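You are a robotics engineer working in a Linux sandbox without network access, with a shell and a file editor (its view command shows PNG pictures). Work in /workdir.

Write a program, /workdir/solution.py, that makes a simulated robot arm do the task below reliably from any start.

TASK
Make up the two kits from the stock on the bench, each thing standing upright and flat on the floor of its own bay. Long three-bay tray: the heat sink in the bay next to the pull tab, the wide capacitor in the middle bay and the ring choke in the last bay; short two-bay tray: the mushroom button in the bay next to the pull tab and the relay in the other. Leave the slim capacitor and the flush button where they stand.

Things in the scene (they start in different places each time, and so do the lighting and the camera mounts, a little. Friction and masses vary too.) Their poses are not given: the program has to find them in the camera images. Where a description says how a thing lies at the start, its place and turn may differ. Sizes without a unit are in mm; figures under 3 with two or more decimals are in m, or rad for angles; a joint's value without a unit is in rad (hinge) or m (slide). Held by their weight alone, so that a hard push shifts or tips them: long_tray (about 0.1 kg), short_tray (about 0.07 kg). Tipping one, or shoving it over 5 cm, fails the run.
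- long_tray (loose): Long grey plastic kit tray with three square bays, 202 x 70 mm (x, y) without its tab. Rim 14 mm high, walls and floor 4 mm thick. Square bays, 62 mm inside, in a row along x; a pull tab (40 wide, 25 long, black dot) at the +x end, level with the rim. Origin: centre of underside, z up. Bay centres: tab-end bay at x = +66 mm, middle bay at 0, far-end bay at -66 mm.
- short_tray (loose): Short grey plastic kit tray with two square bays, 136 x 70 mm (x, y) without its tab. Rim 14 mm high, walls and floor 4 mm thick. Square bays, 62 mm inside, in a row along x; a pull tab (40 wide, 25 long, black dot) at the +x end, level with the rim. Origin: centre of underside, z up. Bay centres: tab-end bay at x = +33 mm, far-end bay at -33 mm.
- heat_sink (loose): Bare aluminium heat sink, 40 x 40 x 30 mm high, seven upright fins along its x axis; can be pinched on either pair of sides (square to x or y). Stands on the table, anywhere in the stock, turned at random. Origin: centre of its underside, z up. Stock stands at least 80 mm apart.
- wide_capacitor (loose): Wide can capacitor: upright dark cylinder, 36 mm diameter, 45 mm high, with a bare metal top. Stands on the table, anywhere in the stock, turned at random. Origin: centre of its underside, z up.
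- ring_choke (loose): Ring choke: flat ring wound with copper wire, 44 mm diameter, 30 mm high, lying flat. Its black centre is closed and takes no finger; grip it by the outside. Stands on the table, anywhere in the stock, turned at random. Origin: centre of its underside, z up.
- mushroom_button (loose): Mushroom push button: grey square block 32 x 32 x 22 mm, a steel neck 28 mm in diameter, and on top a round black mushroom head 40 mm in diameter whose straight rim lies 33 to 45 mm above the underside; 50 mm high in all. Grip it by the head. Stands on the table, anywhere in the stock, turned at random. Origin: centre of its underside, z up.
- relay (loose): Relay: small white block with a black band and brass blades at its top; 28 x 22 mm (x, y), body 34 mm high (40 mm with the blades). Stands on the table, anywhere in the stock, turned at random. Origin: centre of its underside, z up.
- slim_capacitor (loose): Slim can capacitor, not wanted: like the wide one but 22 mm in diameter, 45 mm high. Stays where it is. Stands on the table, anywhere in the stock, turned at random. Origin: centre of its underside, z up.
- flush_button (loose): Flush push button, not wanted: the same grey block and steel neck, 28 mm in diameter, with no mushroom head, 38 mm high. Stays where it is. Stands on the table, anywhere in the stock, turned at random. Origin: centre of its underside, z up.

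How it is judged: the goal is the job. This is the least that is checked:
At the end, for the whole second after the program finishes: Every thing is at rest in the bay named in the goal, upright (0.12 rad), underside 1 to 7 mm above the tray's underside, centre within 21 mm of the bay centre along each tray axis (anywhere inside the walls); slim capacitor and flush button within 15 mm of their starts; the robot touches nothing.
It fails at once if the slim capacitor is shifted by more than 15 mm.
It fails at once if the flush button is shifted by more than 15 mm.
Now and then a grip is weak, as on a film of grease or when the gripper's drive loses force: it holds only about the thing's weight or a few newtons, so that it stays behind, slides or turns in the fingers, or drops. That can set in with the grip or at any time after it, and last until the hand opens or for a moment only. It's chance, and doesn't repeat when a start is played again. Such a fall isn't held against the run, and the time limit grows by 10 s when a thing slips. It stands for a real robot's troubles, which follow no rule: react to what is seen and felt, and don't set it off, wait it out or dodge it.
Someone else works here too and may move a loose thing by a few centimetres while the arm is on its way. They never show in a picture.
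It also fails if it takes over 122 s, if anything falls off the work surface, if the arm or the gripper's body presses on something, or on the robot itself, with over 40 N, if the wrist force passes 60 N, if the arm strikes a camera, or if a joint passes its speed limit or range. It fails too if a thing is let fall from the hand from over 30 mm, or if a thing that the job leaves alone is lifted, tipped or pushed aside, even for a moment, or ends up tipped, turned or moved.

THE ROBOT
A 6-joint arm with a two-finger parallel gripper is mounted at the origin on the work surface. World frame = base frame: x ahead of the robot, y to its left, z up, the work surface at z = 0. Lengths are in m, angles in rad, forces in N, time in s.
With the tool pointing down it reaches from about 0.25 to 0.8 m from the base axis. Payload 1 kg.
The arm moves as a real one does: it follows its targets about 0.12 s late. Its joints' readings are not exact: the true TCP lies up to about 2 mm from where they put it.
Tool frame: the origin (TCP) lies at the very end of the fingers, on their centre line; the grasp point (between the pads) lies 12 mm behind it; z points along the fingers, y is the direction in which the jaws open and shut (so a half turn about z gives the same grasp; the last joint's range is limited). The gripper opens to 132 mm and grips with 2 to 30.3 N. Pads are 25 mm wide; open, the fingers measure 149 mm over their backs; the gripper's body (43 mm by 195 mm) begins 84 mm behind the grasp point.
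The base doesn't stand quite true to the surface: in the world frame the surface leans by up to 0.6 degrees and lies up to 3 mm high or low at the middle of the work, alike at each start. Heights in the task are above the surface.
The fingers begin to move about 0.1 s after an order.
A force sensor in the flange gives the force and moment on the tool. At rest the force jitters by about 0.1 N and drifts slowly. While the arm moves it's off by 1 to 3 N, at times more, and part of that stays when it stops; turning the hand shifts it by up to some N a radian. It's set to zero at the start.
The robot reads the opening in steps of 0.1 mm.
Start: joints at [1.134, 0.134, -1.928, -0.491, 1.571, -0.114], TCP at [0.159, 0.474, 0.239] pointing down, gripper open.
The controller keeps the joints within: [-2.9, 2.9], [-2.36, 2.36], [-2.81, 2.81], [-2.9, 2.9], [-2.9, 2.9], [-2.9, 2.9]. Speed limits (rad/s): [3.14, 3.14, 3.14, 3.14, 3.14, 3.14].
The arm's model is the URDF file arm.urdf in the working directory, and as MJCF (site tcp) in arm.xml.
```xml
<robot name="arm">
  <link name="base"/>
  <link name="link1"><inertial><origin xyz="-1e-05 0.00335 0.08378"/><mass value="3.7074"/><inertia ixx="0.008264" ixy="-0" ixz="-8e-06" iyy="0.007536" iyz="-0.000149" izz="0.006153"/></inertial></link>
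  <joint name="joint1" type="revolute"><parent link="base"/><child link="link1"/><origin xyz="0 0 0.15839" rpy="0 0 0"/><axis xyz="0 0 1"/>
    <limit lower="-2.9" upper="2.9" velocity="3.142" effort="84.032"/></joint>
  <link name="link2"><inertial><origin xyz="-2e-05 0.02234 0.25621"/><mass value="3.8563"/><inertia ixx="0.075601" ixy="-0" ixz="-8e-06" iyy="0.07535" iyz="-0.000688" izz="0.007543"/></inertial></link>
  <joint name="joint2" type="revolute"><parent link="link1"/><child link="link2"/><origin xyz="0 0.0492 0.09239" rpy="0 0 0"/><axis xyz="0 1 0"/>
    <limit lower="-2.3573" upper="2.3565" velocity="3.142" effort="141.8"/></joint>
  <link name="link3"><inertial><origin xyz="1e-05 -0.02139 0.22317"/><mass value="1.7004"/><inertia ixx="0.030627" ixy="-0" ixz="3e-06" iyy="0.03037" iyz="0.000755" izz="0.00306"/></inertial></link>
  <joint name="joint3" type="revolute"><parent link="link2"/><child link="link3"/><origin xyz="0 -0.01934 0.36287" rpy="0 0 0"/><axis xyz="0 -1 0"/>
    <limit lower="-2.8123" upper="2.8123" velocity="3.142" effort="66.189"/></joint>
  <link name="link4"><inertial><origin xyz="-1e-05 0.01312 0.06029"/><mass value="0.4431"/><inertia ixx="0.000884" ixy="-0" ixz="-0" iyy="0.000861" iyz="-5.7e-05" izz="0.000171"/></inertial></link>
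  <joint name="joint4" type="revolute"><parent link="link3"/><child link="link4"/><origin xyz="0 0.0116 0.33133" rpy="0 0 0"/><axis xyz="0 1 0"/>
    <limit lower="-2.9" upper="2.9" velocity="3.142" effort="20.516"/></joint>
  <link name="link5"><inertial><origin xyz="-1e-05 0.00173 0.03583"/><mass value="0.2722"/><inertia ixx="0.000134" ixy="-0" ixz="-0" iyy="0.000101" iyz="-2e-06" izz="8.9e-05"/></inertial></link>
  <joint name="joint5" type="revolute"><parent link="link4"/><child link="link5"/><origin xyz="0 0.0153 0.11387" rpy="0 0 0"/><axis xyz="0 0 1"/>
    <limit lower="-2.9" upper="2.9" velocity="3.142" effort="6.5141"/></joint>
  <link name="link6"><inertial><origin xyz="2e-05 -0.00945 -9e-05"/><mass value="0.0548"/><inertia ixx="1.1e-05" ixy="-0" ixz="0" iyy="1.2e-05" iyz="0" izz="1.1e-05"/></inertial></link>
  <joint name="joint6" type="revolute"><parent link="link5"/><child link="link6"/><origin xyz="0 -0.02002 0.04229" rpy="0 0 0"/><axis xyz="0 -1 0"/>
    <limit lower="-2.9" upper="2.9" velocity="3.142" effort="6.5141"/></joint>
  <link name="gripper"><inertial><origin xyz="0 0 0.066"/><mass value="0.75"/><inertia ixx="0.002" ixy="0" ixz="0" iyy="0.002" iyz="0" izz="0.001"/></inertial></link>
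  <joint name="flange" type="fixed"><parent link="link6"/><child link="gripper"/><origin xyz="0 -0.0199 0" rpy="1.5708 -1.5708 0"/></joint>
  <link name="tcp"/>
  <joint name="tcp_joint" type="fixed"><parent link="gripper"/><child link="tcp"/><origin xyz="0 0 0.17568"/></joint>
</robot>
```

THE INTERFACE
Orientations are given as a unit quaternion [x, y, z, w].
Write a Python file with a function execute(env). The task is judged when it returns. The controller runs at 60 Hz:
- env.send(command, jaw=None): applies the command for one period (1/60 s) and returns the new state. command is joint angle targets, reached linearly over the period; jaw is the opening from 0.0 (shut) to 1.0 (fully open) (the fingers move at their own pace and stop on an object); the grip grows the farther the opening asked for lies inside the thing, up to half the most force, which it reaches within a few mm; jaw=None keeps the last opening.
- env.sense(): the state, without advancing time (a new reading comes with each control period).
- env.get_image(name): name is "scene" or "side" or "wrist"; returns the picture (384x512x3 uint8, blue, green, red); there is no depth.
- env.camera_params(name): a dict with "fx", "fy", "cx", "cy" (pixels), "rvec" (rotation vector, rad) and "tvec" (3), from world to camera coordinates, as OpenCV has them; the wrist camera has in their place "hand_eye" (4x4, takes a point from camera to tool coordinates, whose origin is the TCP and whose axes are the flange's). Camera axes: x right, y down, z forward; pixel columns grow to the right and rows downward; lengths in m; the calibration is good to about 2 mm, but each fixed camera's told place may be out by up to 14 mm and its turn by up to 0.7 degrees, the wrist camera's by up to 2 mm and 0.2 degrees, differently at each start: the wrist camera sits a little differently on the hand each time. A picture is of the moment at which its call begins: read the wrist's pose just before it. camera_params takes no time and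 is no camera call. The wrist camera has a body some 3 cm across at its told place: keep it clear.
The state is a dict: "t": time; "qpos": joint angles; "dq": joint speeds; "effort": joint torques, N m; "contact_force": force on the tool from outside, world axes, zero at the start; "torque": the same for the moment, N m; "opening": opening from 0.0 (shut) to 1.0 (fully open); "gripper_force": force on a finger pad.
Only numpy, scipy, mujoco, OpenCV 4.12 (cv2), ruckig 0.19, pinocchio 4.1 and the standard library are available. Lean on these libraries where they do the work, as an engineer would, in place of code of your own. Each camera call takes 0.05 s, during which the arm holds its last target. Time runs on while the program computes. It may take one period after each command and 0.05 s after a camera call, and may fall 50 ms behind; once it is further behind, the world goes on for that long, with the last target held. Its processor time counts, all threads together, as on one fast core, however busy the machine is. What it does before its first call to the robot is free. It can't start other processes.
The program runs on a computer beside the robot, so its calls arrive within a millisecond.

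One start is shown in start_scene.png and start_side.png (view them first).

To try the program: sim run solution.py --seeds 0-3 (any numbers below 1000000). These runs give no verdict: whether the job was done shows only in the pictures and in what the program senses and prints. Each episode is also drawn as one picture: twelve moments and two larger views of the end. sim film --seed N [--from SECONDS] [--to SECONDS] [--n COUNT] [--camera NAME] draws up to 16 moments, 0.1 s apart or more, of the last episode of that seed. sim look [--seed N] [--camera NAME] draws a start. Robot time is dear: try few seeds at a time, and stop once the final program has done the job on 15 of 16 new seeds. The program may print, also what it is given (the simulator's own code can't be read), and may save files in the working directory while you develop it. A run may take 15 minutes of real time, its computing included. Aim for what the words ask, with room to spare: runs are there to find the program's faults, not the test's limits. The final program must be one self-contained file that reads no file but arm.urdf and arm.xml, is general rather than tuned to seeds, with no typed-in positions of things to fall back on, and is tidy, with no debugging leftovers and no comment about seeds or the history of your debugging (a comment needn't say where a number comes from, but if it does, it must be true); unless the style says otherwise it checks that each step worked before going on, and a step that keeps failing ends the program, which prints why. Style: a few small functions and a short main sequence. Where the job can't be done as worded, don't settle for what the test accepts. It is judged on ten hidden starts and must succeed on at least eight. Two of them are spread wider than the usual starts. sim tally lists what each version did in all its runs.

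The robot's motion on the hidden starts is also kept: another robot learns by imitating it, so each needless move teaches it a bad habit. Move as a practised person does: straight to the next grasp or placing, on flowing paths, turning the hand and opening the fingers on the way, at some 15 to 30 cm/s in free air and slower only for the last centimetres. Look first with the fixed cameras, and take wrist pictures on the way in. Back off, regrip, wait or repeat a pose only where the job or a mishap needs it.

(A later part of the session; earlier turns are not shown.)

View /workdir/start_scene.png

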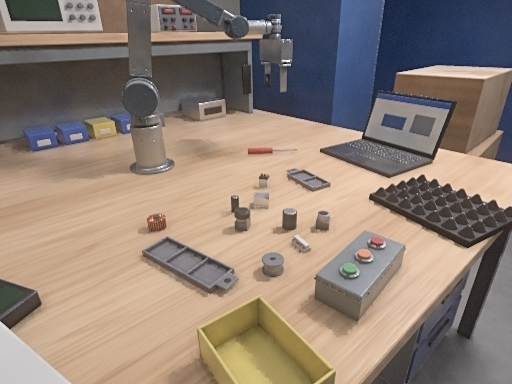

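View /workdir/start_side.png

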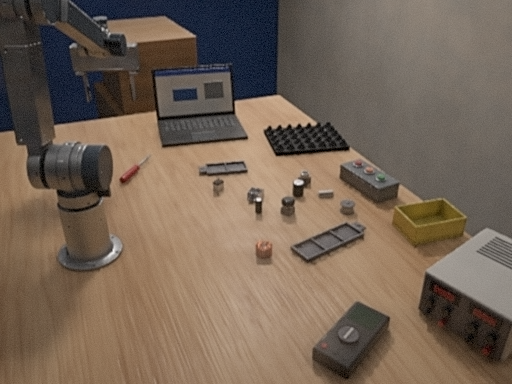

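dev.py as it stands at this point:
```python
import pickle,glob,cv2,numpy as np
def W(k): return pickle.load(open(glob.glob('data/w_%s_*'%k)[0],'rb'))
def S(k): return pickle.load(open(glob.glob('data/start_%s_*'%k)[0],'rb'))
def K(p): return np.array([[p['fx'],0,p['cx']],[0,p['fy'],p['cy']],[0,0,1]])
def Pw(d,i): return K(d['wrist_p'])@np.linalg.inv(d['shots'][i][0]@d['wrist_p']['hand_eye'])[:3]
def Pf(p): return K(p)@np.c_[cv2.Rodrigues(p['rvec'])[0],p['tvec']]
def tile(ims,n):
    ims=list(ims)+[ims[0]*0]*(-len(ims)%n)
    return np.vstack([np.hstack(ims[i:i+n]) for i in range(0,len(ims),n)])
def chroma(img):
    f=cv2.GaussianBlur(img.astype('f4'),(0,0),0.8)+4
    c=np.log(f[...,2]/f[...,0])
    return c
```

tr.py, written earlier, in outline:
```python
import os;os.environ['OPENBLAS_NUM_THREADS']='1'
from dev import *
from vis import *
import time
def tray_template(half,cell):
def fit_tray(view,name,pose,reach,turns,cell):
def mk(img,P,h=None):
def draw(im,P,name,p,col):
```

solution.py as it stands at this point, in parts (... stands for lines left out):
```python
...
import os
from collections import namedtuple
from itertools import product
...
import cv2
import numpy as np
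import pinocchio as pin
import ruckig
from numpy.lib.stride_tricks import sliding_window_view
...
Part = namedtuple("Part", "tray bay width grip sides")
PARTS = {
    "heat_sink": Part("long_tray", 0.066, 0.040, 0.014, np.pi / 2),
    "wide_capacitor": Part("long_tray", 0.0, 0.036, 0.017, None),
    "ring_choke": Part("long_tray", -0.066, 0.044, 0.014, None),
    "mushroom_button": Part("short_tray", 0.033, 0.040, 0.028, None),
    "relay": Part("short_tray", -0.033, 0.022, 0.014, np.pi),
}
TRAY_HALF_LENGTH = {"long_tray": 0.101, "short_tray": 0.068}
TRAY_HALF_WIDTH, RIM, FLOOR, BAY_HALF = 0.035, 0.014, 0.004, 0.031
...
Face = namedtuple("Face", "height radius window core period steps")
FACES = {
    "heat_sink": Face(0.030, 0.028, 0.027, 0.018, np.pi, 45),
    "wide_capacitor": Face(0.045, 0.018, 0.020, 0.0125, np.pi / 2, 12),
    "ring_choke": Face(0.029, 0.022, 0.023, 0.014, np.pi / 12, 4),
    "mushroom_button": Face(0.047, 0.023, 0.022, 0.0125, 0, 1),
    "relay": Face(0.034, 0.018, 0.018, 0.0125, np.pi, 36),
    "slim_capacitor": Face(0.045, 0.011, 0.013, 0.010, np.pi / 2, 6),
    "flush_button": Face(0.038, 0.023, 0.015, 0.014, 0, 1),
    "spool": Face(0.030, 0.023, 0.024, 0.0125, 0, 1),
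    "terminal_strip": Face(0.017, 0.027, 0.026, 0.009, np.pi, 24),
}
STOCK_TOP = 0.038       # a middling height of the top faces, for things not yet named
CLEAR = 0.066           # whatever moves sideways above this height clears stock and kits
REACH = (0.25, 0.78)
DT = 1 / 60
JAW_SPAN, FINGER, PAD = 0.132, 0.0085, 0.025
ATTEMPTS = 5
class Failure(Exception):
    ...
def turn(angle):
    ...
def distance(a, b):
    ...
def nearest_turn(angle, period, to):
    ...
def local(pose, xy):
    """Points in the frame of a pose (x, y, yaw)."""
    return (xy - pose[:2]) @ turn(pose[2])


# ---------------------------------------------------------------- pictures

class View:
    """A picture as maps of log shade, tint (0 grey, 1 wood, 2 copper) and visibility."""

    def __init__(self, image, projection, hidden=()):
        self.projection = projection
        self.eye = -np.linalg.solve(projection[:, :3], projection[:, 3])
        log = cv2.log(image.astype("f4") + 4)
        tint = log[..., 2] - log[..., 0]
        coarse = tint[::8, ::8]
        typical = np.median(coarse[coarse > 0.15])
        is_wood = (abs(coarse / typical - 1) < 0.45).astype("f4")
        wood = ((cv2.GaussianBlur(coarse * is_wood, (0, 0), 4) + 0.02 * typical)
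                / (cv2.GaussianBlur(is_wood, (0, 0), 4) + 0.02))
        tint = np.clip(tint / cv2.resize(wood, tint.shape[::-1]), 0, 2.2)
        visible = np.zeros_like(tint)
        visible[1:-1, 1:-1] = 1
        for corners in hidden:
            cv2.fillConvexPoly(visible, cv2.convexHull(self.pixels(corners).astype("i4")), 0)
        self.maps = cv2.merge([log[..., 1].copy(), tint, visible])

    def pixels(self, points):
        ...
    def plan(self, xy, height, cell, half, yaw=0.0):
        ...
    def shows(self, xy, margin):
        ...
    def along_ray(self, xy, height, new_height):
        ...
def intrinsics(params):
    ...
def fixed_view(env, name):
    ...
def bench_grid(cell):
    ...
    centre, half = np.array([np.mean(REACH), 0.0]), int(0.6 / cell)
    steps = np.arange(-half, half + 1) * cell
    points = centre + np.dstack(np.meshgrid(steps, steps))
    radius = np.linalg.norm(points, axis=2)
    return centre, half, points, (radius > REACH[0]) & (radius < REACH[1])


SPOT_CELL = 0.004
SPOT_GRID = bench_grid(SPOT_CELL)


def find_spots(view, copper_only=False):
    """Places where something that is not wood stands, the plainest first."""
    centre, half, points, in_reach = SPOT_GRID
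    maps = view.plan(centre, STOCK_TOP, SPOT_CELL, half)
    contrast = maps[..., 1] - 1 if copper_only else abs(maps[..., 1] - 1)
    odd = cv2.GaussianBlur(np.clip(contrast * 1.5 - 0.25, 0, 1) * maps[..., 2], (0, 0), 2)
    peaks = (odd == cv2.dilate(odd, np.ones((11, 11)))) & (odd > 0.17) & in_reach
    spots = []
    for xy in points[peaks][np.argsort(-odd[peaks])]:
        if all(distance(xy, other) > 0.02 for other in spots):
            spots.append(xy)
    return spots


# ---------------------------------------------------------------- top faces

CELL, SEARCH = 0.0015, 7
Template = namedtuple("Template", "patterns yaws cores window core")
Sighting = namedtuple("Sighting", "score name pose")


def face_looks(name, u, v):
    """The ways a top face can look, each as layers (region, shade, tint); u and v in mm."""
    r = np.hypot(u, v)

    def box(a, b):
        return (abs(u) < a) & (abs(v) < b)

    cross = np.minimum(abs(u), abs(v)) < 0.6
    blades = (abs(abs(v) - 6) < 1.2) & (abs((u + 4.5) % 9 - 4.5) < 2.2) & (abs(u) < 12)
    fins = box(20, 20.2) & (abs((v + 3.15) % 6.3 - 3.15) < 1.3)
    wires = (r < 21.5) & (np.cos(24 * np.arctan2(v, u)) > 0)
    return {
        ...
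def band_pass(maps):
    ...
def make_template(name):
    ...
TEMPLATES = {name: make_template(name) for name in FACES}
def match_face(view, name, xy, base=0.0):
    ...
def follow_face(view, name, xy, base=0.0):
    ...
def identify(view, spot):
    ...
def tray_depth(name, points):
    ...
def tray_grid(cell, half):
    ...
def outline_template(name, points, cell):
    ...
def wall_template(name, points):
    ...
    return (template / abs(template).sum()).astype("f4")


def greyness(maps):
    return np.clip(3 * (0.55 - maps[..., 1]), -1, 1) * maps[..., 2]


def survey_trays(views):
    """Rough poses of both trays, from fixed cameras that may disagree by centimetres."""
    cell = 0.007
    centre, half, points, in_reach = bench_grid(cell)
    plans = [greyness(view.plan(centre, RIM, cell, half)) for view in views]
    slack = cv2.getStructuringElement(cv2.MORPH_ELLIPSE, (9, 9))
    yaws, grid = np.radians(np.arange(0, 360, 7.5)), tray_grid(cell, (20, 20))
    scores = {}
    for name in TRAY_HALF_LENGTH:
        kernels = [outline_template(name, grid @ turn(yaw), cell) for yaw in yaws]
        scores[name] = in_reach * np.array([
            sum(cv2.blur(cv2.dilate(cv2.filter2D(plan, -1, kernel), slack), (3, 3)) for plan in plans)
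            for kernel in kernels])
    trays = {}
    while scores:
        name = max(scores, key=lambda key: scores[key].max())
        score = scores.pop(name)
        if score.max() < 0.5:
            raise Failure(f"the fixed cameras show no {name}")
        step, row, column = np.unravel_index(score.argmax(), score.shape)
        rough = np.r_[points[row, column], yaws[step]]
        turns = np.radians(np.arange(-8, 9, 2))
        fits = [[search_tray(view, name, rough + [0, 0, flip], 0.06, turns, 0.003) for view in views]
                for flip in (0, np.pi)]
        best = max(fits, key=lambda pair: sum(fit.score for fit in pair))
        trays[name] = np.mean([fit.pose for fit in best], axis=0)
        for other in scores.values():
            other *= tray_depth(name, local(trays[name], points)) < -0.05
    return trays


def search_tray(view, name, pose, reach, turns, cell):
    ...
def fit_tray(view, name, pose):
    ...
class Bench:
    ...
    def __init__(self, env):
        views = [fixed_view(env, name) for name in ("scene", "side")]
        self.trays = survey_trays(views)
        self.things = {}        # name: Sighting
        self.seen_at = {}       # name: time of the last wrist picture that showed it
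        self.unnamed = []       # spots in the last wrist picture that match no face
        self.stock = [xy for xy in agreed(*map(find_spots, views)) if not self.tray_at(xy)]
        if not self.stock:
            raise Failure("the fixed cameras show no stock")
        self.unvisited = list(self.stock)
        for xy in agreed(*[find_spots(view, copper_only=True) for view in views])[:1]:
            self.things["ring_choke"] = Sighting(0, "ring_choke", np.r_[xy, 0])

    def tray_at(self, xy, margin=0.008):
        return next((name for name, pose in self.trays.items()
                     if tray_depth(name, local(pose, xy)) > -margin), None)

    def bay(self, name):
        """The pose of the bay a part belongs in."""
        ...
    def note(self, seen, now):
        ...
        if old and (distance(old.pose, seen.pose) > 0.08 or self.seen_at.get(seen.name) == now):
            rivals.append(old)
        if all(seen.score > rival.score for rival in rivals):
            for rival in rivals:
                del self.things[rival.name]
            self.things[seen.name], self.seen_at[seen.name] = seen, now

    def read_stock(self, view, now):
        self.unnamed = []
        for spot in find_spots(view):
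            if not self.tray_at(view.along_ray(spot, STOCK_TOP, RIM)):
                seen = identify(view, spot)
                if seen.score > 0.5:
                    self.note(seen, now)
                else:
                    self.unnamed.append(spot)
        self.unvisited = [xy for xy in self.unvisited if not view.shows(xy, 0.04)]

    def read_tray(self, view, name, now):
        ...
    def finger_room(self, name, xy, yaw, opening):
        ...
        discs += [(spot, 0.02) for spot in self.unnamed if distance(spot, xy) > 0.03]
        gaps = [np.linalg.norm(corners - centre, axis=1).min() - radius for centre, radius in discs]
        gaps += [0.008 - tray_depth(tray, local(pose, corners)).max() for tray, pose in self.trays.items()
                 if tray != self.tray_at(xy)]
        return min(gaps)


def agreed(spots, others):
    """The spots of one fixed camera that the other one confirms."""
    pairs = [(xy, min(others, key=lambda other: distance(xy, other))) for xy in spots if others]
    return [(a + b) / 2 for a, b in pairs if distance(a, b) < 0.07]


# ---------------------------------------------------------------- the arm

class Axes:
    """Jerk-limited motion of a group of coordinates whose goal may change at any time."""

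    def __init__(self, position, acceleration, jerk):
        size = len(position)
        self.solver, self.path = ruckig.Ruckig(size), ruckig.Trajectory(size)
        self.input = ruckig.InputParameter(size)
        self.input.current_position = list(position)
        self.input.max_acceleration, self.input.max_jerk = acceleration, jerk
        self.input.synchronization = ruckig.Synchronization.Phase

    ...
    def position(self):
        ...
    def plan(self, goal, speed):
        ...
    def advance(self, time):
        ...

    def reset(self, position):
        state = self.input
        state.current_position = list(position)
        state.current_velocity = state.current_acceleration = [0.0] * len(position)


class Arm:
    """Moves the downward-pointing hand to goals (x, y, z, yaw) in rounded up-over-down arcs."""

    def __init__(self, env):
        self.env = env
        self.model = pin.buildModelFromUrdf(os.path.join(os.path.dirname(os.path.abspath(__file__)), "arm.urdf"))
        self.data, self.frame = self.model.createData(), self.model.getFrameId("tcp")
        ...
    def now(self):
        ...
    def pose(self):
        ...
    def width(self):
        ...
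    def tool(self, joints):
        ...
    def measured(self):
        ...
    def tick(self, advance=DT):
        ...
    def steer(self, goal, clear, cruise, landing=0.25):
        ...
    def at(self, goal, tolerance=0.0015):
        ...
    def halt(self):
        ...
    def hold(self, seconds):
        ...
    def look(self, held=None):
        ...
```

```bash
cd /workdir; python3 - <<'E'
s=open('solution.py').read()
s=s[:s.index('class Arm:')]+'''# goal: (x, y, z, yaw). The hand goes sideways only above `clear`, rises towards `cruise` on the way,
# and sinks the last two centimetres at `landing` m/s.
Course = namedtuple("Course", "goal clear cruise landing")


class Arm:
    """Moves the downward-pointing hand along its course in rounded up-over-down arcs."""

    def __init__(self, env):
        self.env = env
        self.model = pin.buildModelFromUrdf("arm.urdf")
        self.data, self.frame = self.model.createData(), self.model.getFrameId("tcp")
        self.camera = env.camera_params("wrist")
        self.state = env.sense()
        self.joints = np.array(self.state["qpos"])
        self.opening = self.width
        self.level = Axes(3, [0.9, 0.9, 4.0], [5.0, 5.0, 20.0])
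        self.height = Axes(1, [1.0], [7.0])
        self.looked_at, self.owed = -np.inf, 0.0
        self.halt()

    @property
    def now(self):
        return self.state["t"]

    @property
    def pose(self):
        """The commanded (x, y, z, yaw)."""
        return np.insert(self.level.position, 2, self.height.position)

    @property
    def width(self):
        return self.state["opening"] * JAW_SPAN

    @property
    def push(self):
        return self.state["contact_force"][2]

    def tool(self, joints):
        pin.framesForwardKinematics(self.model, self.data, np.asarray(joints))
        return self.data.oMf[self.frame].copy()

    def measured(self):
        tool = self.tool(self.state["qpos"])
        return np.r_[tool.translation, np.arctan2(tool.rotation[1, 0], tool.rotation[0, 0])]

    def arrived(self, tolerance=0.0015):
        error = self.pose - self.course.goal
        return np.linalg.norm(error[:3]) < tolerance and abs(error[3]) < 0.02

    def halt(self):
        """Stay where the hand is now."""
        pose = self.measured()
        self.heading = np.delete(pose, 2)
        self.level.reset(self.heading)
        self.height.reset(pose[2:3])
        self.course = Course(pose, 0, pose[2], 0.1)

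    def plan(self):
        goal, clear, cruise, landing = self.course
        x, y, z, yaw = self.pose
        close = distance(goal, (x, y)) < 0.006 and abs(goal[3] - yaw) < 0.12
        free = close or self.height.plan([cruise], [0.25]).at_time(0.15)[0][0] > clear - 0.002
        if free:
            self.heading = np.delete(goal, 2)
        way = abs(self.heading[:2] - (x, y)) + 0.01
        duration = self.level.plan(self.heading, np.r_[0.28 * way / np.hypot(*way), 1.3]).duration
        speed = np.clip(landing + 4 * (z - goal[2] - 0.02), landing, 0.22) if z > goal[2] else 0.25
        on_arrival = self.height.plan([goal[2]], [speed]).at_time(max(duration - 0.12, 0))[0][0]
        if not close and (not free or on_arrival < max(clear, goal[2] + 0.001)):
            self.height.plan([cruise], [0.25])

    def tick(self, lead=0.0):
        """Follow the course for one control period."""
        self.plan()
        for axes in (self.level, self.height):
            axes.advance(DT + lead + self.owed)
        self.owed = lead
        x, y, z, yaw = self.pose
        target = pin.SE3(pin.rpy.rpyToMatrix(np.pi, 0, yaw), np.array([x, y, z]))
        for _ in range(3):
            error = pin.log6(self.tool(self.joints).actInv(target)).vector
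            jacobian = pin.computeFrameJacobian(self.model, self.data, self.joints, self.frame)
            self.joints = self.joints + np.linalg.solve(jacobian.T @ jacobian + 1e-5 * np.eye(6), jacobian.T @ error)
        self.state = self.env.send(self.joints, float(np.clip(self.opening / JAW_SPAN, 0, 1)))

    def until(self, done, seconds):
        """Follow the course until done() or the time is up; tells which."""
        end = self.now + seconds
        while not done() and self.now < end:
            self.tick()
        return done()

    def look(self, held=None):
        """A wrist picture on the move, with the hand and what it holds masked out."""
        self.tick(lead=0.025)   # the camera holds the target for 0.05 s: make up half before, half after
        tool, half = self.tool(self.state["qpos"]), self.width / 2
        image = self.env.get_image("wrist")
        self.state = self.env.sense()
        self.looked_at = self.now
        boxes = [box for side in (-1, 1) for box in (
            ((-0.015, 0.015), (side * (half - 0.002), side * (half + 0.012)), (0.003, -0.1)),
            ((-0.02, 0.02), (side * half, side * 0.1), (-0.085, -0.1)))]
        if held:
            radius, grip = FACES[held].radius + 0.002, PARTS[held].grip
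            boxes.append(((-radius, radius), (-radius, radius), (grip, grip - FACES[held].height)))
        hidden = [np.array(list(product(*box))) @ tool.rotation.T + tool.translation for box in boxes]
        camera = np.linalg.inv(tool.homogeneous @ np.array(self.camera["hand_eye"]))
        return View(image, intrinsics(self.camera) @ camera[:3], hidden)


# ---------------------------------------------------------------- steps

def bay_yaw(bench, name):
    """The hand's yaw that opens the jaws across the tray, with the camera on the far side."""
    bay = bench.bay(name)
    return nearest_turn(bay[2], np.pi, np.arctan2(bay[1], bay[0]))


def choose_grasp(bench, name, yaw_now):
    """The yaw and opening that keep the fingers clear of neighbours with little turning."""
    part, pose, final = PARTS[name], bench.things[name].pose, bay_yaw(bench, name)
    if part.sides:
        yaws = nearest_turn(pose[2], part.sides, final) + part.sides * np.array([-1, 0, 1])
    else:
        yaws = np.r_[yaw_now, final + np.radians(np.arange(-90, 91, 15))]
    grasps = [(yaw, part.width + 2 * gap) for yaw in yaws for gap in (0.012, 0.007)
              if abs(yaw - np.arctan2(pose[1], pose[0])) < 2.6]

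    def cost(grasp):
        yaw, opening = grasp
        cramp = max(0.009 - bench.finger_room(name, pose[:2], yaw, opening), 0)
        return 500 * cramp - 50 * opening + abs(yaw - yaw_now) + 0.8 * abs(yaw - final)

    return min(grasps, key=cost)


def glance(arm, bench):
    view = arm.look()
    bench.read(view, arm.now)
    return view


def search(arm, bench, wanted):
    """Go towards the stock that the wrist camera has not seen yet until a wanted part turns up."""
    while not any(name in bench.things for name in wanted):
        if not bench.unvisited:
            return False
        place = min(bench.unvisited, key=lambda xy: distance(xy, arm.pose))
        arm.course = Course(np.r_[place, 0.16, np.arctan2(place[1], place[0])], CLEAR, 0.16, 0.2)
        arm.until(lambda: arm.now > arm.looked_at + 0.35, 1)
        glance(arm, bench)
        if arm.arrived():
            bench.unvisited = [xy for xy in bench.unvisited if xy is not place]
    return True


def reach(arm, bench, name):
    """Bring the open fingers down round a part, watching it all the way."""
    part, yaw = PARTS[name], bay_yaw(bench, name)
    cruise, hover = max(arm.pose[2], 0.13), 0.1
    while name in bench.things:
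        xy, base = bench.things[name].pose[:2], bench.base(name)
        yaw, opening = choose_grasp(bench, name, yaw)
        if arm.pose[2] > CLEAR - 0.01:
            arm.opening = opening
        in_sight = arm.now - bench.seen_at.get(name, -np.inf) < 0.7
        arm.course = Course(np.r_[xy, base + part.grip if in_sight else hover, yaw], CLEAR, cruise, 0.09)
        level, due = arm.push, arm.looked_at + (0.25 if distance(xy, arm.pose) < 0.02 else 0.45)
        arm.until(lambda: arm.now > due or arm.push > level + 7, 1)
        if arm.push > level + 7:
            arm.halt()
            return complain(f"the fingers met something on the way down to the {name}")
        arrived = arm.arrived()
        glance(arm, bench)
        if arrived and name in bench.things:
            if bench.seen_at.get(name) != arm.now:
                del bench.things[name]
            elif in_sight and distance(bench.things[name].pose, arm.pose) < 0.005:
                return True
    return complain(f"the {name} is not where it seemed to be")


def holding(arm, name):
    return abs(arm.width - PARTS[name].width) < 0.003


def grip(arm, name):
    arm.opening = PARTS[name].width - 0.012
    arm.until(lambda: arm.state["gripper_force"] > 10, 0.7)
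    return holding(arm, name) or complain(f"the jaws closed to {arm.width * 1000:.0f} mm on the {name}")


def carry(arm, bench, name):
    """Take the held part to its bay and set it down by touch."""
    part = PARTS[name]
    in_hand = local(np.delete(arm.measured(), 2), bench.things[name].pose[:2]) * [1, 0]
    del bench.things[name]
    floor, clear = FLOOR + part.grip, CLEAR + part.grip
    pushes, end = [], arm.now + 9
    while arm.now < end:
        yaw = bay_yaw(bench, name)
        xy = bench.bay(name)[:2] - turn(yaw) @ in_hand
        in_sight = arm.now - bench.seen_at.get(part.tray, -np.inf) < 1 or arm.pose[2] < floor + 0.03
        arm.course = Course(np.r_[xy, floor - 0.006 if in_sight else clear + 0.02, yaw], clear, clear + 0.02, 0.03)
        if arm.now > arm.looked_at + 0.35 and arm.pose[2] > floor + 0.02 and distance(xy, arm.pose) < 0.17:
            bench.read_tray(arm.look(held=name), part.tray, arm.now)
        else:
            arm.tick()
        pushes.append(arm.push)
        if arm.width < part.width - 0.005:
            return complain(f"the {name} slipped out of the fingers")
        sinking = distance(xy, arm.pose) < 0.006 and arm.pose[2] < floor + 0.03
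        if sinking and (arm.push > np.median(pushes[-20:]) + 2.5 or arm.arrived(0.0005)):
            arm.halt()
            print('touch',name,round((arm.pose[2]-floor)*1000,1),arm.pose[:2].round(2),in_hand.round(4))
            return True
    return complain(f"the {part.tray} did not come into sight")


def let_go(arm, name):
    """Open the fingers and start up and away."""
    arm.opening = PARTS[name].width + 0.016
    arm.until(lambda: arm.width > PARTS[name].width + 0.006, 0.6)
    arm.course = Course(np.r_[arm.heading[:2], max(0.11, arm.pose[2]), arm.heading[2]], 0, 0.11, 0.1)


def seated(arm, bench, name):
    """Check, as the hand rises, that the part stands in its bay."""
    arm.until(lambda: arm.pose[2] > PARTS[name].grip + 0.012, 1)
    seen = follow_face(arm.look(), name, bench.bay(name)[:2], FLOOR)
    offset = abs(local(bench.bay(name), seen.pose[:2])).max()
    print('seated',name,round(seen.score,2),local(bench.bay(name), seen.pose[:2]).round(4))
    return seen.score > 0.35 and offset < BAY_HALF - PARTS[name].width / 2 + 0.002 or complain(
        f"the {name} does not stand in its bay")


def complain(text):
    print(text)
    return False


def make_kits(arm, bench):
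    tries = dict.fromkeys(PARTS, 0)
    while tries:
        if not search(arm, bench, tries):
            raise Failure(f"can't find the {', '.join(tries)}")
        name = min((name for name in tries if name in bench.things),
                   key=lambda name: distance(bench.things[name].pose, arm.pose))
        tries[name] += 1
        if tries[name] > ATTEMPTS:
            raise Failure(f"the {name} could not be put in its bay")
        if not reach(arm, bench, name):
            continue
        placed = grip(arm, name) and carry(arm, bench, name)
        let_go(arm, name)
        if placed and seated(arm, bench, name):
            del tries[name]
        else:
            bench.unvisited += [arm.pose[:2]] + bench.stock
    arm.until(lambda: arm.measured()[2] > CLEAR + 0.02, 2)


def execute(env):
    try:
        bench = Bench(env)
        make_kits(Arm(env), bench)
        print("both kits are made up")
    except Failure as failure:
        print(f"stopped: {failure}")
'''
s=s.replace('''    def __init__(self, position, acceleration, jerk):
        size = len(position)
''','''    def __init__(self, size, acceleration, jerk):
''').replace("        self.input.current_position = list(position)\n        self.input.max_acc","        self.input.max_acc")
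s=s.replace("    def read_stock(self, view, now):\n",'''    def base(self, name):
        return FLOOR if self.tray_at(self.things[name].pose[:2], margin=0) else 0.0

    def read(self, view, now):
        for name in self.trays:
            self.read_tray(view, name, now)
''')
open('solution.py','w').write(s)
E
cat > dbg.py <<'E'
import pickle,glob,time,traceback,os,builtins
src=open('/workdir/solution.py').read()
G={'__name__':'sol','__file__':'/workdir/solution.py'}
exec(compile(src,'solution.py','exec'),G)
import numpy as np
class Env:
    def __init__(s,e):s.e=e;s.log=[];s.pics=[];s.cp={}
    def send(s,c,jaw=None):
        r=s.e.send(c,jaw);s.log.append((np.array(c),jaw,r));return r
    def sense(s):return s.e.sense()
    def camera_params(s,n):s.cp[n]=s.e.camera_params(n);return s.cp[n]
    def get_image(s,n):
        st=s.e.sense();im=s.e.get_image(n);s.pics.append([n,st,im]);return im
def execute(env):
    e=Env(env);ev=[]
    T=lambda:e.log[-1][2]['t'] if e.log else 0
    def pr(*a):builtins.print('%.2f'%T(),*a);ev.append((T(),a))
    G['print']=pr
    V=G['View'].__init__
    def vi(s,im,P,h=()):V(s,im,P,h);e.pics[-1]+=[P,h]
    G['View'].__init__=vi
    def wrap(n):
        f=G[n]
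        def g(*a,**k):
            r=f(*a,**k);ev.append((T(),(n,[x for x in a if isinstance(x,(str,float,tuple))],r)));return r
        G[n]=g
    for n in('identify','fit_tray','reach','grip','carry','seated','search','survey_trays','let_go','find_fallen','stand_up'):
        if n in G:wrap(n)
    if os.path.exists('/workdir/hook.py'):exec(open('/workdir/hook.py').read(),G)
    try:G['execute'](e)
    except Exception:traceback.print_exc();builtins.print(traceback.format_exc())
    key=int(e.pics[0][2].sum())%100000
    builtins.print('log',key)
    plain=lambda x:[plain(y) for y in x] if isinstance(x,(tuple,list)) else x
    pickle.dump(dict(log=e.log,pics=e.pics,cp=e.cp,ev=plain(ev)),open('/workdir/data/r_%d.pkl'%key,'wb'))
E
cat > t0.py <<'E'
import solution as s,time
from dev import *
class E:
    def __init__(x,d):x.d=d
    def camera_params(x,n):return x.d[n+'_p']
    def get_image(x,n):return x.d[n]
o=[]
for k in range(16):
    d=S(k);t=time.process_time();b=s.Bench(E(d));print(k,round(time.process_time()-t,2),{n:(p*[1000,1000,57.3]).astype(int).tolist() for n,p in b.trays.items()},len(b.stock),b.things)
    im=d['scene'].copy();v=s.fixed_view(E(d),'scene')
    for xy in b.stock:cv2.circle(im,v.pixels(np.r_[xy,.038]).astype(int),2,(255,0,255),-1)
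    for t in b.things.values():cv2.circle(im,v.pixels(np.r_[t.pose[:2],.038]).astype(int),5,(255,0,0),1)
    from tr import draw
    for n,p in b.trays.items():draw(im,v.projection,n[:-5],p,(0,255,0))
    o.append(im[130:320,60:460])
cv2.imwrite('v0.png',tile(o,4))
E
python3 t0.py
```

View /workdir/v0.png

```text
0 0.43 {'long_tray': [441, -253, 3], 'short_tray': [612, 198, 172]} 22 {'ring_choke': Sighting(score=0, name='ring_choke', pose=array([0.171, 0.342, 0.   ]))}
1 0.47 {'long_tray': [616, -323, 9], 'short_tray': [505, 310, 187]} 32 {'ring_choke': Sighting(score=0, name='ring_choke', pose=array([0.519, 0.44 , 0.   ]))}
2 0.4 {'short_tray': [398, -327, 179], 'long_tray': [503, 378, 354]} 34 {'ring_choke': Sighting(score=0, name='ring_choke', pose=array([0.203, 0.34 , 0.   ]))}
3 0.43 {'long_tray': [603, -308, 352], 'short_tray': [556, 278, 188]} 35 {'ring_choke': Sighting(score=0, name='ring_choke', pose=array([0.655, 0.108, 0.   ]))}
4 0.4 {'short_tray': [570, -266, 167], 'long_tray': [407, 201, 16]} 24 {'ring_choke': Sighting(score=0, name='ring_choke', pose=array([0.173, 0.33 , 0.   ]))}
5 0.48 {'short_tray': [445, -194, 180], 'long_tray': [523, 159, 12]} 40 {'ring_choke': Sighting(score=0, name='ring_choke', pose=array([0.649, 0.038, 0.   ]))}
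6 0.41 {'short_tray': [497, -223, 182], 'long_tray': [461, 224, 2]} 19 {'ring_choke': Sighting(score=0, name='ring_choke', pose=array([ 0.617, -0.102,  0.   ]))}
7 0.45 {'long_tray': [399, -297, 10], 'short_tray': [509, 196, 178]} 19 {'ring_choke': Sighting(score=0, name='ring_choke', pose=array([0.187, 0.346, 0.   ]))}
8 0.4 {'short_tray': [599, -255, 184], 'long_tray': [533, 280, 5]} 32 {'ring_choke': Sighting(score=0, name='ring_choke', pose=array([0.181, 0.33 , 0.   ]))}
9 0.42 {'long_tray': [569, -316, 352], 'short_tray': [444, 344, 185]} 15 {'ring_choke': Sighting(score=0, name='ring_choke', pose=array([0.201, 0.334, 0.   ]))}
10 0.49 {'short_tray': [539, -357, 173], 'long_tray': [446, 348, 3]} 25 {'ring_choke': Sighting(score=0, name='ring_choke', pose=array([0.435, 0.464, 0.   ]))}
11 0.44 {'long_tray': [522, -230, 348], 'short_tray': [483, 233, 184]} 31 {'ring_choke': Sighting(score=0, name='ring_choke', pose=array([0.191, 0.328, 0.   ]))}
12 0.4 {'short_tray': [429, -270, 194], 'long_tray': [431, 323, 366]} 19 {'ring_choke': Sighting(score=0, name='ring_choke', pose=array([ 0.499, -0.176,  0.   ]))}
13 0.43 {'short_tray': [447, -312, 190], 'long_tray': [473, 248, 8]} 34 {'ring_choke': Sighting(score=0, name='ring_choke', pose=array([ 0.669, -0.078,  0.   ]))}
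14 0.44 {'short_tray': [511, -254, 179], 'long_tray': [597, 231, 7]} 20 {'ring_choke': Sighting(score=0, name='ring_choke', pose=array([0.355, 0.482, 0.   ]))}
15 0.53 {'short_tray': [488, -238, 180], 'long_tray': [454, 353, -1]} 34 {'ring_choke': Sighting(score=0, name='ring_choke', pose=array([0.399, 0.472, 0.   ]))}
```

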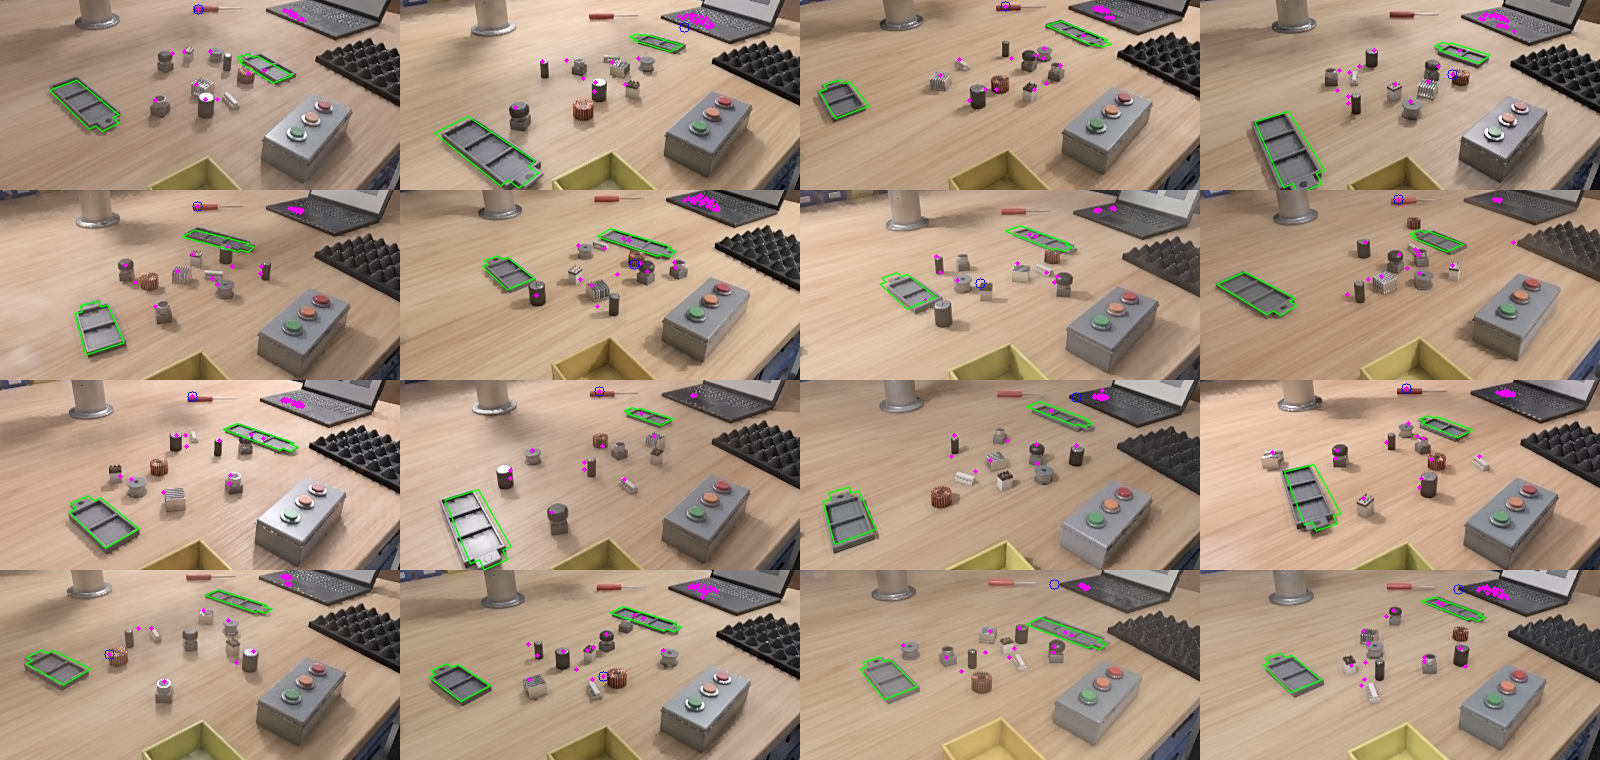

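```bash
cd /workdir; python3 - <<'E'
s=open('solution.py').read()
a=s.index('SPOT_CELL = ');b=s.index('# ---------------------------------------------------------------- top faces')
s=s[:a]+'''SPOT_CELL = 0.004
SPOT_GRID = bench_grid(SPOT_CELL)


def find_spots(view):
    """Places where something small that is not wood stands, the plainest first."""
    centre, half, points, in_reach = SPOT_GRID
    maps = view.plan(centre, STOCK_TOP, SPOT_CELL, half)
    odd = np.clip(abs(maps[..., 1] - 1) * 1.5 - 0.25, 0, 1) * maps[..., 2]
    near, around = cv2.GaussianBlur(odd, (0, 0), 2), cv2.blur(odd, (31, 31))
    peaks = (near == cv2.dilate(near, np.ones((11, 11)))) & (near > 0.17) & (around < 0.45) & in_reach
    spots = []
    for xy in points[peaks][np.argsort(-near[peaks])]:
        if all(distance(xy, other) > 0.02 for other in spots):
            spots.append(xy)
    return spots


def find_copper(views):
    """Where the fixed cameras agree on seeing the most copper, or None."""
    centre, half, points, in_reach = SPOT_GRID
    votes = in_reach * 1.0
    for view in views:
        _, tint, _, redness = cv2.split(view.plan(centre, 0.02, SPOT_CELL, half))
        copper = (tint > 1.4) & (redness > 0.3) & (redness < 0.65)
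        red = redness > 0.75
        votes *= np.maximum(cv2.GaussianBlur((copper - 3.0 * red).astype("f4"), (0, 0), 7), 0)
    return points[np.unravel_index(votes.argmax(), votes.shape)] if votes.max() > 0.005 else None


'''+s[b:]
s=s.replace("cv2.merge([log[..., 1].copy(), tint, visible])","cv2.merge([log[..., 1].copy(), tint, visible, log[..., 2] - log[..., 1]])").replace("tint (0 grey, 1 wood, 2 copper) and visibility","tint (0 grey, 1 wood, 2 copper), visibility and redness")
a=s.index('        self.stock = [xy');b=s.index('    def tray_at')
s=s[:a]+'''        sides = [pose[1] for pose in self.trays.values()]
        self.stock = [xy for xy in find_spots(views[0])
                      if min(sides) - 0.06 < xy[1] < max(sides) + 0.06 and not self.tray_at(xy, 0.02)]
        self.unvisited = list(self.stock)
        copper = find_copper(views)
        if copper is not None:
            self.things["ring_choke"] = Sighting(0, "ring_choke", np.r_[copper, 0])

'''+s[b:]
a=s.index('def agreed');b=s.index('# ---------------------------------------------------------------- the arm')
s=s[:a]+s[b:]
open('solution.py','w').write(s)
E
python3 t0.py | cut -d'}' -f2
```

View /workdir/v0.png

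```text
 8 {'ring_choke': Sighting(score=0, name='ring_choke', pose=array([0.611, 0.12 , 0.   ]))
 12 {'ring_choke': Sighting(score=0, name='ring_choke', pose=array([ 0.643, -0.124,  0.   ]))
 13 {'ring_choke': Sighting(score=0, name='ring_choke', pose=array([0.603, 0.004, 0.   ]))
 13 {'ring_choke': Sighting(score=0, name='ring_choke', pose=array([0.655, 0.152, 0.   ]))
 10 {'ring_choke': Sighting(score=0, name='ring_choke', pose=array([ 0.499, -0.108,  0.   ]))
 11 {'ring_choke': Sighting(score=0, name='ring_choke', pose=array([0.187, 0.372, 0.   ]))
 12 {'ring_choke': Sighting(score=0, name='ring_choke', pose=array([0.579, 0.144, 0.   ]))
 12 {'ring_choke': Sighting(score=0, name='ring_choke', pose=array([0.367, 0.24 , 0.   ]))
 12 {'ring_choke': Sighting(score=0, name='ring_choke', pose=array([ 0.503, -0.064,  0.   ]))
 12 {'ring_choke': Sighting(score=0, name='ring_choke', pose=array([0.495, 0.116, 0.   ]))
 12 {'ring_choke': Sighting(score=0, name='ring_choke', pose=array([ 0.591, -0.18 ,  0.   ]))
 12 {'ring_choke': Sighting(score=0, name='ring_choke', pose=array([0.615, 0.068, 0.   ]))
 10 {'ring_choke': Sighting(score=0, name='ring_choke', pose=array([0.179, 0.388, 0.   ]))
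 11 {'ring_choke': Sighting(score=0, name='ring_choke', pose=array([ 0.675, -0.028,  0.   ]))
 11 {'ring_choke': Sighting(score=0, name='ring_choke', pose=array([ 0.663, -0.108,  0.   ]))
 14 {'ring_choke': Sighting(score=0, name='ring_choke', pose=array([0.607, 0.204, 0.   ]))
```

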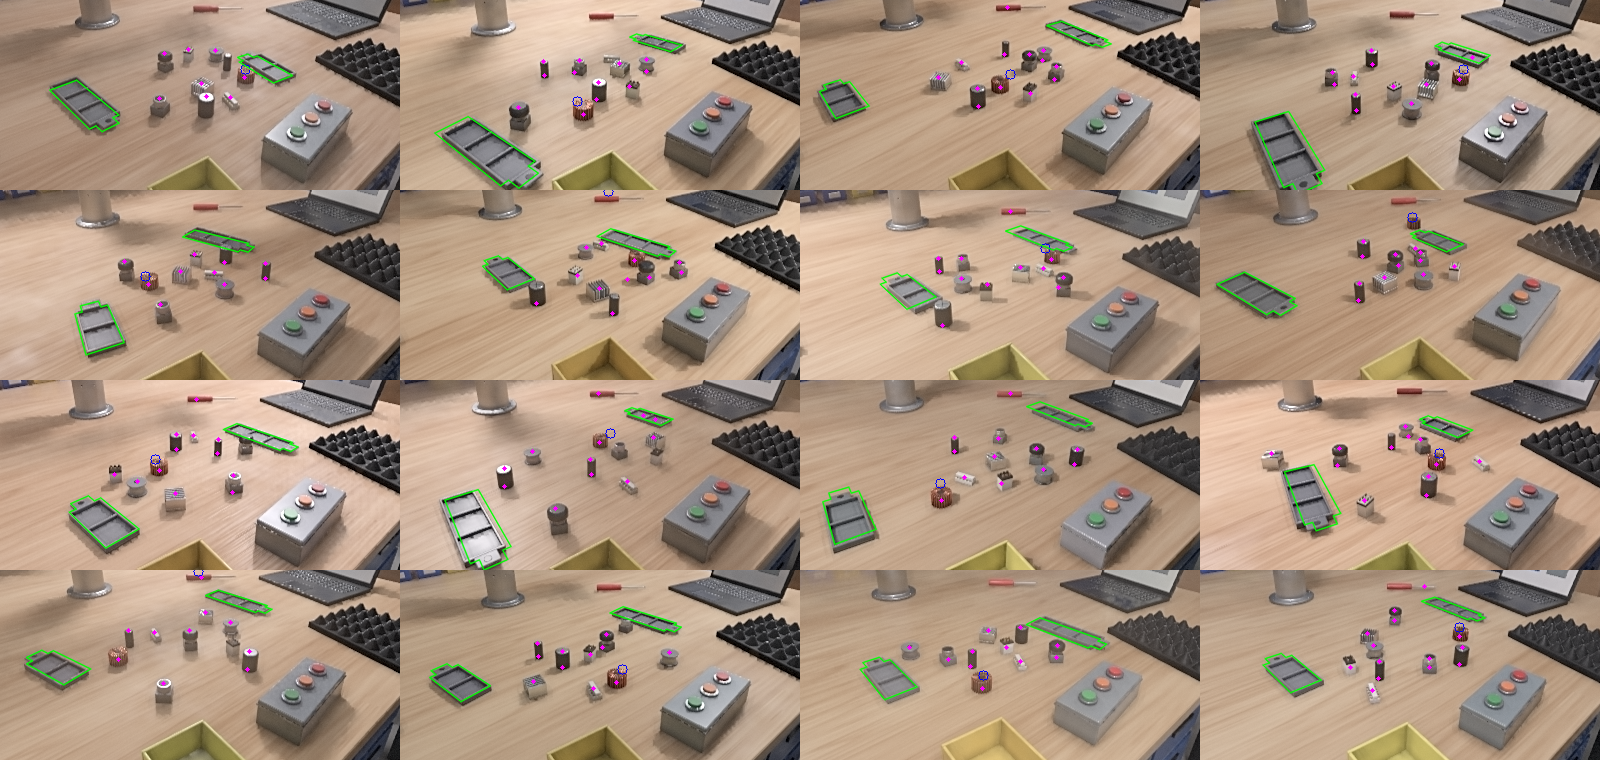

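```bash
cd /workdir; python3 - <<'E'
import solution as s
from dev import *
class E:
    def __init__(x,d):x.d=d
    def camera_params(x,n):return x.d[n+'_p']
    def get_image(x,n):return x.d[n]
for k in range(0,16,2):
  r=[]
  for c in('scene','side'):
    v=s.fixed_view(E(S(k)),c);ce,h,pts,_=s.SPOT_GRID;m=v.plan(ce,.02,.004,h)
    for reg in(np.linalg.norm(pts-[.19,.35],axis=2)<.07,(abs(pts[...,0]-.52)<.19)&(abs(pts[...,1])<.3)):
        q=reg&(m[...,1]>1.5);r.append((int(q.sum()),np.percentile(m[q][:,3]/m[q][:,1],[25,50,75]).round(2).tolist(),np.percentile(m[q][:,3],[25,50,75]).round(2).tolist()))
  print(r)
E
```

```text
[(207, [0.19, 0.22, 0.24], [0.38, 0.47, 0.53]), (174, [0.17, 0.17, 0.18], [0.29, 0.32, 0.35]), (240, [0.32, 0.37, 0.41], [0.6, 0.79, 0.91]), (367, [0.23, 0.26, 0.31], [0.41, 0.48, 0.65])]
[(413, [0.27, 0.3, 0.36], [0.52, 0.64, 0.79]), (282, [0.16, 0.21, 0.24], [0.28, 0.38, 0.49]), (172, [0.3, 0.37, 0.39], [0.56, 0.71, 0.81]), (369, [0.19, 0.21, 0.27], [0.34, 0.4, 0.53])]
[(341, [0.25, 0.27, 0.29], [0.51, 0.59, 0.64]), (227, [0.17, 0.19, 0.2], [0.29, 0.34, 0.4]), (258, [0.33, 0.36, 0.39], [0.58, 0.72, 0.8]), (192, [0.22, 0.26, 0.28], [0.38, 0.46, 0.5])]
[(276, [0.24, 0.25, 0.26], [0.43, 0.49, 0.55]), (201, [0.17, 0.18, 0.19], [0.28, 0.34, 0.36]), (198, [0.34, 0.37, 0.39], [0.62, 0.73, 0.8]), (162, [0.23, 0.25, 0.26], [0.38, 0.44, 0.48])]
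[(410, [0.25, 0.28, 0.33], [0.46, 0.59, 0.72]), (365, [0.16, 0.18, 0.22], [0.27, 0.33, 0.46]), (169, [0.3, 0.33, 0.35], [0.55, 0.62, 0.66]), (207, [0.22, 0.25, 0.26], [0.36, 0.43, 0.48])]
[(308, [0.25, 0.26, 0.27], [0.47, 0.54, 0.57]), (211, [0.17, 0.22, 0.24], [0.32, 0.39, 0.48]), (198, [0.35, 0.39, 0.41], [0.69, 0.82, 0.89]), (221, [0.23, 0.27, 0.29], [0.39, 0.49, 0.57])]
[(347, [0.19, 0.2, 0.21], [0.36, 0.42, 0.45]), (153, [0.17, 0.18, 0.19], [0.3, 0.32, 0.35]), (149, [0.28, 0.31, 0.34], [0.51, 0.61, 0.66]), (177, [0.21, 0.24, 0.26], [0.35, 0.42, 0.45])]
[(464, [0.24, 0.26, 0.27], [0.43, 0.48, 0.52]), (152, [0.17, 0.18, 0.19], [0.29, 0.31, 0.33]), (214, [0.37, 0.4, 0.43], [0.68, 0.83, 0.9]), (378, [0.2, 0.24, 0.29], [0.36, 0.44, 0.6])]
```

```bash
cd /workdir; python3 - <<'E'
s=open('solution.py').read()
s=s.replace("visible, log[..., 2] - log[..., 1]])","visible, log[..., 1] - log[..., 0]])").replace("visibility and redness","visibility and yellowness")
a=s.index('        _, tint, _, redness');b=s.index('    return points[np.unravel_index(votes')
s=s[:a]+'''        _, tint, _, yellowness = cv2.split(view.plan(centre, 0.02, SPOT_CELL, half))
        copper = (tint > 1.6) & (yellowness > 0.15) & (yellowness < 0.5)
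        votes *= cv2.GaussianBlur(copper.astype("f4"), (0, 0), 7)
'''+s[b:]
s=s.replace('''def find_copper(views):
    """Where the fixed cameras agree on seeing the most copper, or None."""''','''def find_copper(views, middle):
    """Where around `middle` the fixed cameras agree on seeing the most copper, or None."""''').replace("votes = in_reach * 1.0","votes = in_reach * np.exp(-np.sum((points - middle) ** 2, axis=2) / 0.35 ** 2)").replace("votes.max() > 0.005","votes.max() > 0.002")
s=s.replace('''        sides = [pose[1] for pose in self.trays.values()]
        self.stock = [xy for xy in find_spots(views[0])
                      if min(sides) - 0.06 < xy[1] < max(sides) + 0.06 and not self.tray_at(xy, 0.02)]
        self.unvisited = list(self.stock)
        copper = find_copper(views)
''','''        spots = [xy for xy in find_spots(views[0]) if not self.tray_at(xy, 0.015)]
        if not spots:
            raise Failure("the scene camera shows no stock")
        middle = np.median(spots, axis=0)
        self.stock = [xy for xy in spots if distance(xy, middle) < 0.4]
        self.unvisited = list(self.stock)
        copper = find_copper(views, middle)
''')
s=s.replace("""    def read(self, view, now):
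        for name in self.trays:
            self.read_tray(view, name, now)
""","""    def read(self, view, now):
        for name in self.trays:
            self.read_tray(view, name, now)
""")
open('solution.py','w').write(s)
E
python3 t0.py | cut -d'}' -f2;  sim run dbg.py --seeds 0-1
```

```text
 8 {'ring_choke': Sighting(score=0, name='ring_choke', pose=array([0.607, 0.104, 0.   ]))
 12 {'ring_choke': Sighting(score=0, name='ring_choke', pose=array([ 0.643, -0.124,  0.   ]))
 12 {'ring_choke': Sighting(score=0, name='ring_choke', pose=array([ 0.603, -0.016,  0.   ]))
 13 {'ring_choke': Sighting(score=0, name='ring_choke', pose=array([0.651, 0.148, 0.   ]))
 10 {'ring_choke': Sighting(score=0, name='ring_choke', pose=array([ 0.499, -0.112,  0.   ]))
 11 {'ring_choke': Sighting(score=0, name='ring_choke', pose=array([0.599, 0.076, 0.   ]))
 11 {'ring_choke': Sighting(score=0, name='ring_choke', pose=array([0.579, 0.132, 0.   ]))
 13 {'ring_choke': Sighting(score=0, name='ring_choke', pose=array([0.371, 0.232, 0.   ]))
 11 {'ring_choke': Sighting(score=0, name='ring_choke', pose=array([ 0.503, -0.068,  0.   ]))
 11 {'ring_choke': Sighting(score=0, name='ring_choke', pose=array([0.487, 0.096, 0.   ]))
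 11 {'ring_choke': Sighting(score=0, name='ring_choke', pose=array([ 0.591, -0.18 ,  0.   ]))
 12 {'ring_choke': Sighting(score=0, name='ring_choke', pose=array([0.615, 0.064, 0.   ]))
 12 {'ring_choke': Sighting(score=0, name='ring_choke', pose=array([ 0.491, -0.152,  0.   ]))
 11 {'ring_choke': Sighting(score=0, name='ring_choke', pose=array([ 0.671, -0.044,  0.   ]))
 11 {'ring_choke': Sighting(score=0, name='ring_choke', pose=array([ 0.655, -0.116,  0.   ]))
 13 {'ring_choke': Sighting(score=0, name='ring_choke', pose=array([0.603, 0.2  , 0.   ]))
seed 0: ran (33.82 s, 1.27 s of it while the program computed)
  peaks (forces smoothed over 0.04 s; joint_speed as a share of its limit): {'wrist_N': 23.08, 'joint_speed': 0.52}
  printed:
    8.35 touch ring_choke 1.2 [ 0.39 -0.26] [ 0.0002 -0.    ]
    8.72 seated ring_choke 0.73 [-0.0018 -0.0044]
    13.84 touch relay 0.4 [0.66 0.19] [ 0.0009 -0.    ]
    14.22 seated relay 0.38 [-0.0015 -0.0002]
    19.38 touch mushroom_button -0.2 [0.6 0.2] [-0.0008 -0.    ]
    19.76 seated mushroom_button 0.26 [-0.0032  0.0012]
    19.76 the mushroom_button does not stand in its bay
    24.25 touch heat_sink 1.5 [ 0.52 -0.25] [-0.0002  0.    ]
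    24.62 seated heat_sink 0.46 [-0.0066 -0.0086]
    29.81 touch wide_capacitor -0.3 [ 0.45 -0.26] [0.0014 0.    ]
    30.19 seated wide_capacitor 0.44 [-0.0003 -0.003 ]
    32.36 stopped: can't find the mushroom_button
    log 67407
seed 1: ran (13.52 s, 0.76 s of it while the program computed)
  peaks (forces smoothed over 0.04 s; joint_speed as a share of its limit): {'wrist_N': 11.85, 'joint_speed': 0.27}
  printed:
    Traceback (most recent call last):
      File "/workdir/dbg.py", line 30, in execute
        try:G['execute'](e)
            ~~~~~~~~~~~~^^^
      File "solution.py", line 746, in execute
        make_kits(Arm(env), bench)
        ~~~~~~~~~^^^^^^^^^^^^^^^^^
      File "solution.py", line 734, in make_kits
        placed = grip(arm, name) and carry(arm, bench, name)
                                     ~~~~~^^^^^^^^^^^^^^^^^^
      File "/workdir/dbg.py", line 25, in g
        r=f(*a,**k);ev.append((T(),(n,[x for x in a if isinstance(x,(str,float,tuple))],r)));return r
      File "solution.py", line 686, in carry
        bench.read_tray(arm.look(held=name), part.tray, arm.now)
                        ~~~~~~~~^^^^^^^^^^^
      File "solution.py", line 575, in look
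        self.tick(lead=0.025)   # the camera holds the target for 0.05 s: make up half before, half after
        ~~~~~~~~~^^^^^^^^^^^^
      File "solution.py", line 554, in tick
        self.plan()
        ~~~~~~~~~^^
      File "solution.py", line 546, in plan
        duration = self.level.plan(self.heading, np.r_[0.28 * way / np.hypot(*way), 1.3]).duration
                   ~~~~~~~~~~~~~~~^^^^^^^^^^^^^^^^^^^^^^^^^^^^^^^^^^^^^^^^^^^^^^^^^^^^^^^
      File "solution.py", line 467, in plan
        self.solver.calculate(self.input, self.path)
        ~~~~~~~~~~~~~~~~~~~~~^^^^^^^^^^^^^^^^^^^^^^^
    ruckig.RuckigError: 
    [ruckig] error in step 2 in dof: 1 for t sync: 0.000000 input: 
    inp.synchronization = Synchronization.Phase
    inp.current_position = [0.6146720898528232, -0.3150956335464042, 0.1832595714594046]
    inp.current_velocity = [-6.48625853631721e-19, 9.482019949263731e-15, 9.683736493348079e-20]
    inp.current_acceleration = [-2.255140518769849e-17, -4.365875056719759e-12, 5.551115123125783e-17]
    inp.target_position = [0.6146720898528232, -0.3150956335464044, 0.1832595714594046]
    inp.target_velocity = [0, 0, 0]
    inp.target_acceleration = [0, 0, 0]
    inp.max_velocity = [0.1979898987322322, 0.1979898987322344, 1.3]
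    inp.max_acceleration = [0.9, 0.9, 4]
    inp.max_jerk = [5, 5, 20]
    inp.max_position = [inf, inf, inf]
    inp.min_position = [-inf, -inf, -inf]
    
    7.45 touch ring_choke 0.3 [ 0.55 -0.32] [ 0.0006 -0.    ]
    7.83 seated ring_choke 0.68 [-0.0005 -0.003 ]
    Traceback (most recent call last):
      File "/workdir/dbg.py", line 30, in execute
        try:G['execute'](e)
            ~~~~~~~~~~~~^^^
      File "solution.py", line 746, in execute
        make_kits(Arm(env), bench)
        ~~~~~~~~~^^^^^^^^^^^^^^^^^
      File "solution.py", line 734, in make_kits
        placed = grip(arm, name) and carry(arm, bench, name)
                                     ~~~~~^^^^^^^^^^^^^^^^^^
      File "/workdir/dbg.py", line 25, in g
        r=f(*a,**k);ev.append((T(),(n,[x for x in a if isinstance(x,(str,float,tuple))],r)));return r
      File "solution.py", line 686, in carry
        bench.read_tray(arm.look(held=name), part.tray, arm.now)
                        ~~~~~~~~^^^^^^^^^^^
      File "solution.py", line 575, in look
        self.tick(lead=0.025)   # the camera holds the target for 0.05 s: make up half before, half after
        ~~~~~~~~~^^^^^^^^^^^^
      File "solution.py", line 554, in tick
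        self.plan()
        ~~~~~~~~~^^
      File "solution.py", line 546, in plan
        duration = self.level.plan(self.heading, np.r_[0.28 * way / np.hypot(*way), 1.3]).duration
                   ~~~~~~~~~~~~~~~^^^^^^^^^^^^^^^^^^^^^^^^^^^^^^^^^^^^^^^^^^^^^^^^^^^^^^^
      File "solution.py", line 467, in plan
        self.solver.calculate(self.input, self.path)
        ~~~~~~~~~~~~~~~~~~~~~^^^^^^^^^^^^^^^^^^^^^^^
    ruckig.RuckigError: 
    [ruckig] error in step 2 in dof: 1 for t sync: 0.000000 input: 
    inp.synchronization = Synchronization.Phase
    inp.current_position = [0.6146720898528232, -0.3150956335464042, 0.1832595714594046]
    inp.current_velocity = [-6.48625853631721e-19, 9.482019949263731e-15, 9.683736493348079e-20]
    inp.current_acceleration = [-2.255140518769849e-17, -4.365875056719759e-12, 5.551115123125783e-17]
    inp.target_position = [0.6146720898528232, -0.3150956335464044, 0.1832595714594046]
    inp.target_velocity = [0, 0, 0]
    inp.target_acceleration = [0, 0, 0]
    inp.max_velocity = [0.1979898987322322, 0.1979898987322344, 1.3]
    inp.max_acceleration = [0.9, 0.9, 4]
    inp.max_jerk = [5, 5, 20]
    inp.max_position = [inf, inf, inf]
    inp.min_position = [-inf, -inf, -inf]
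    
    
    log 87415
seed 0 drawn, picture: /workdir/pics/film_30_0.png
seed 1 drawn, picture: /workdir/pics/film_30_1.png
2 run
```

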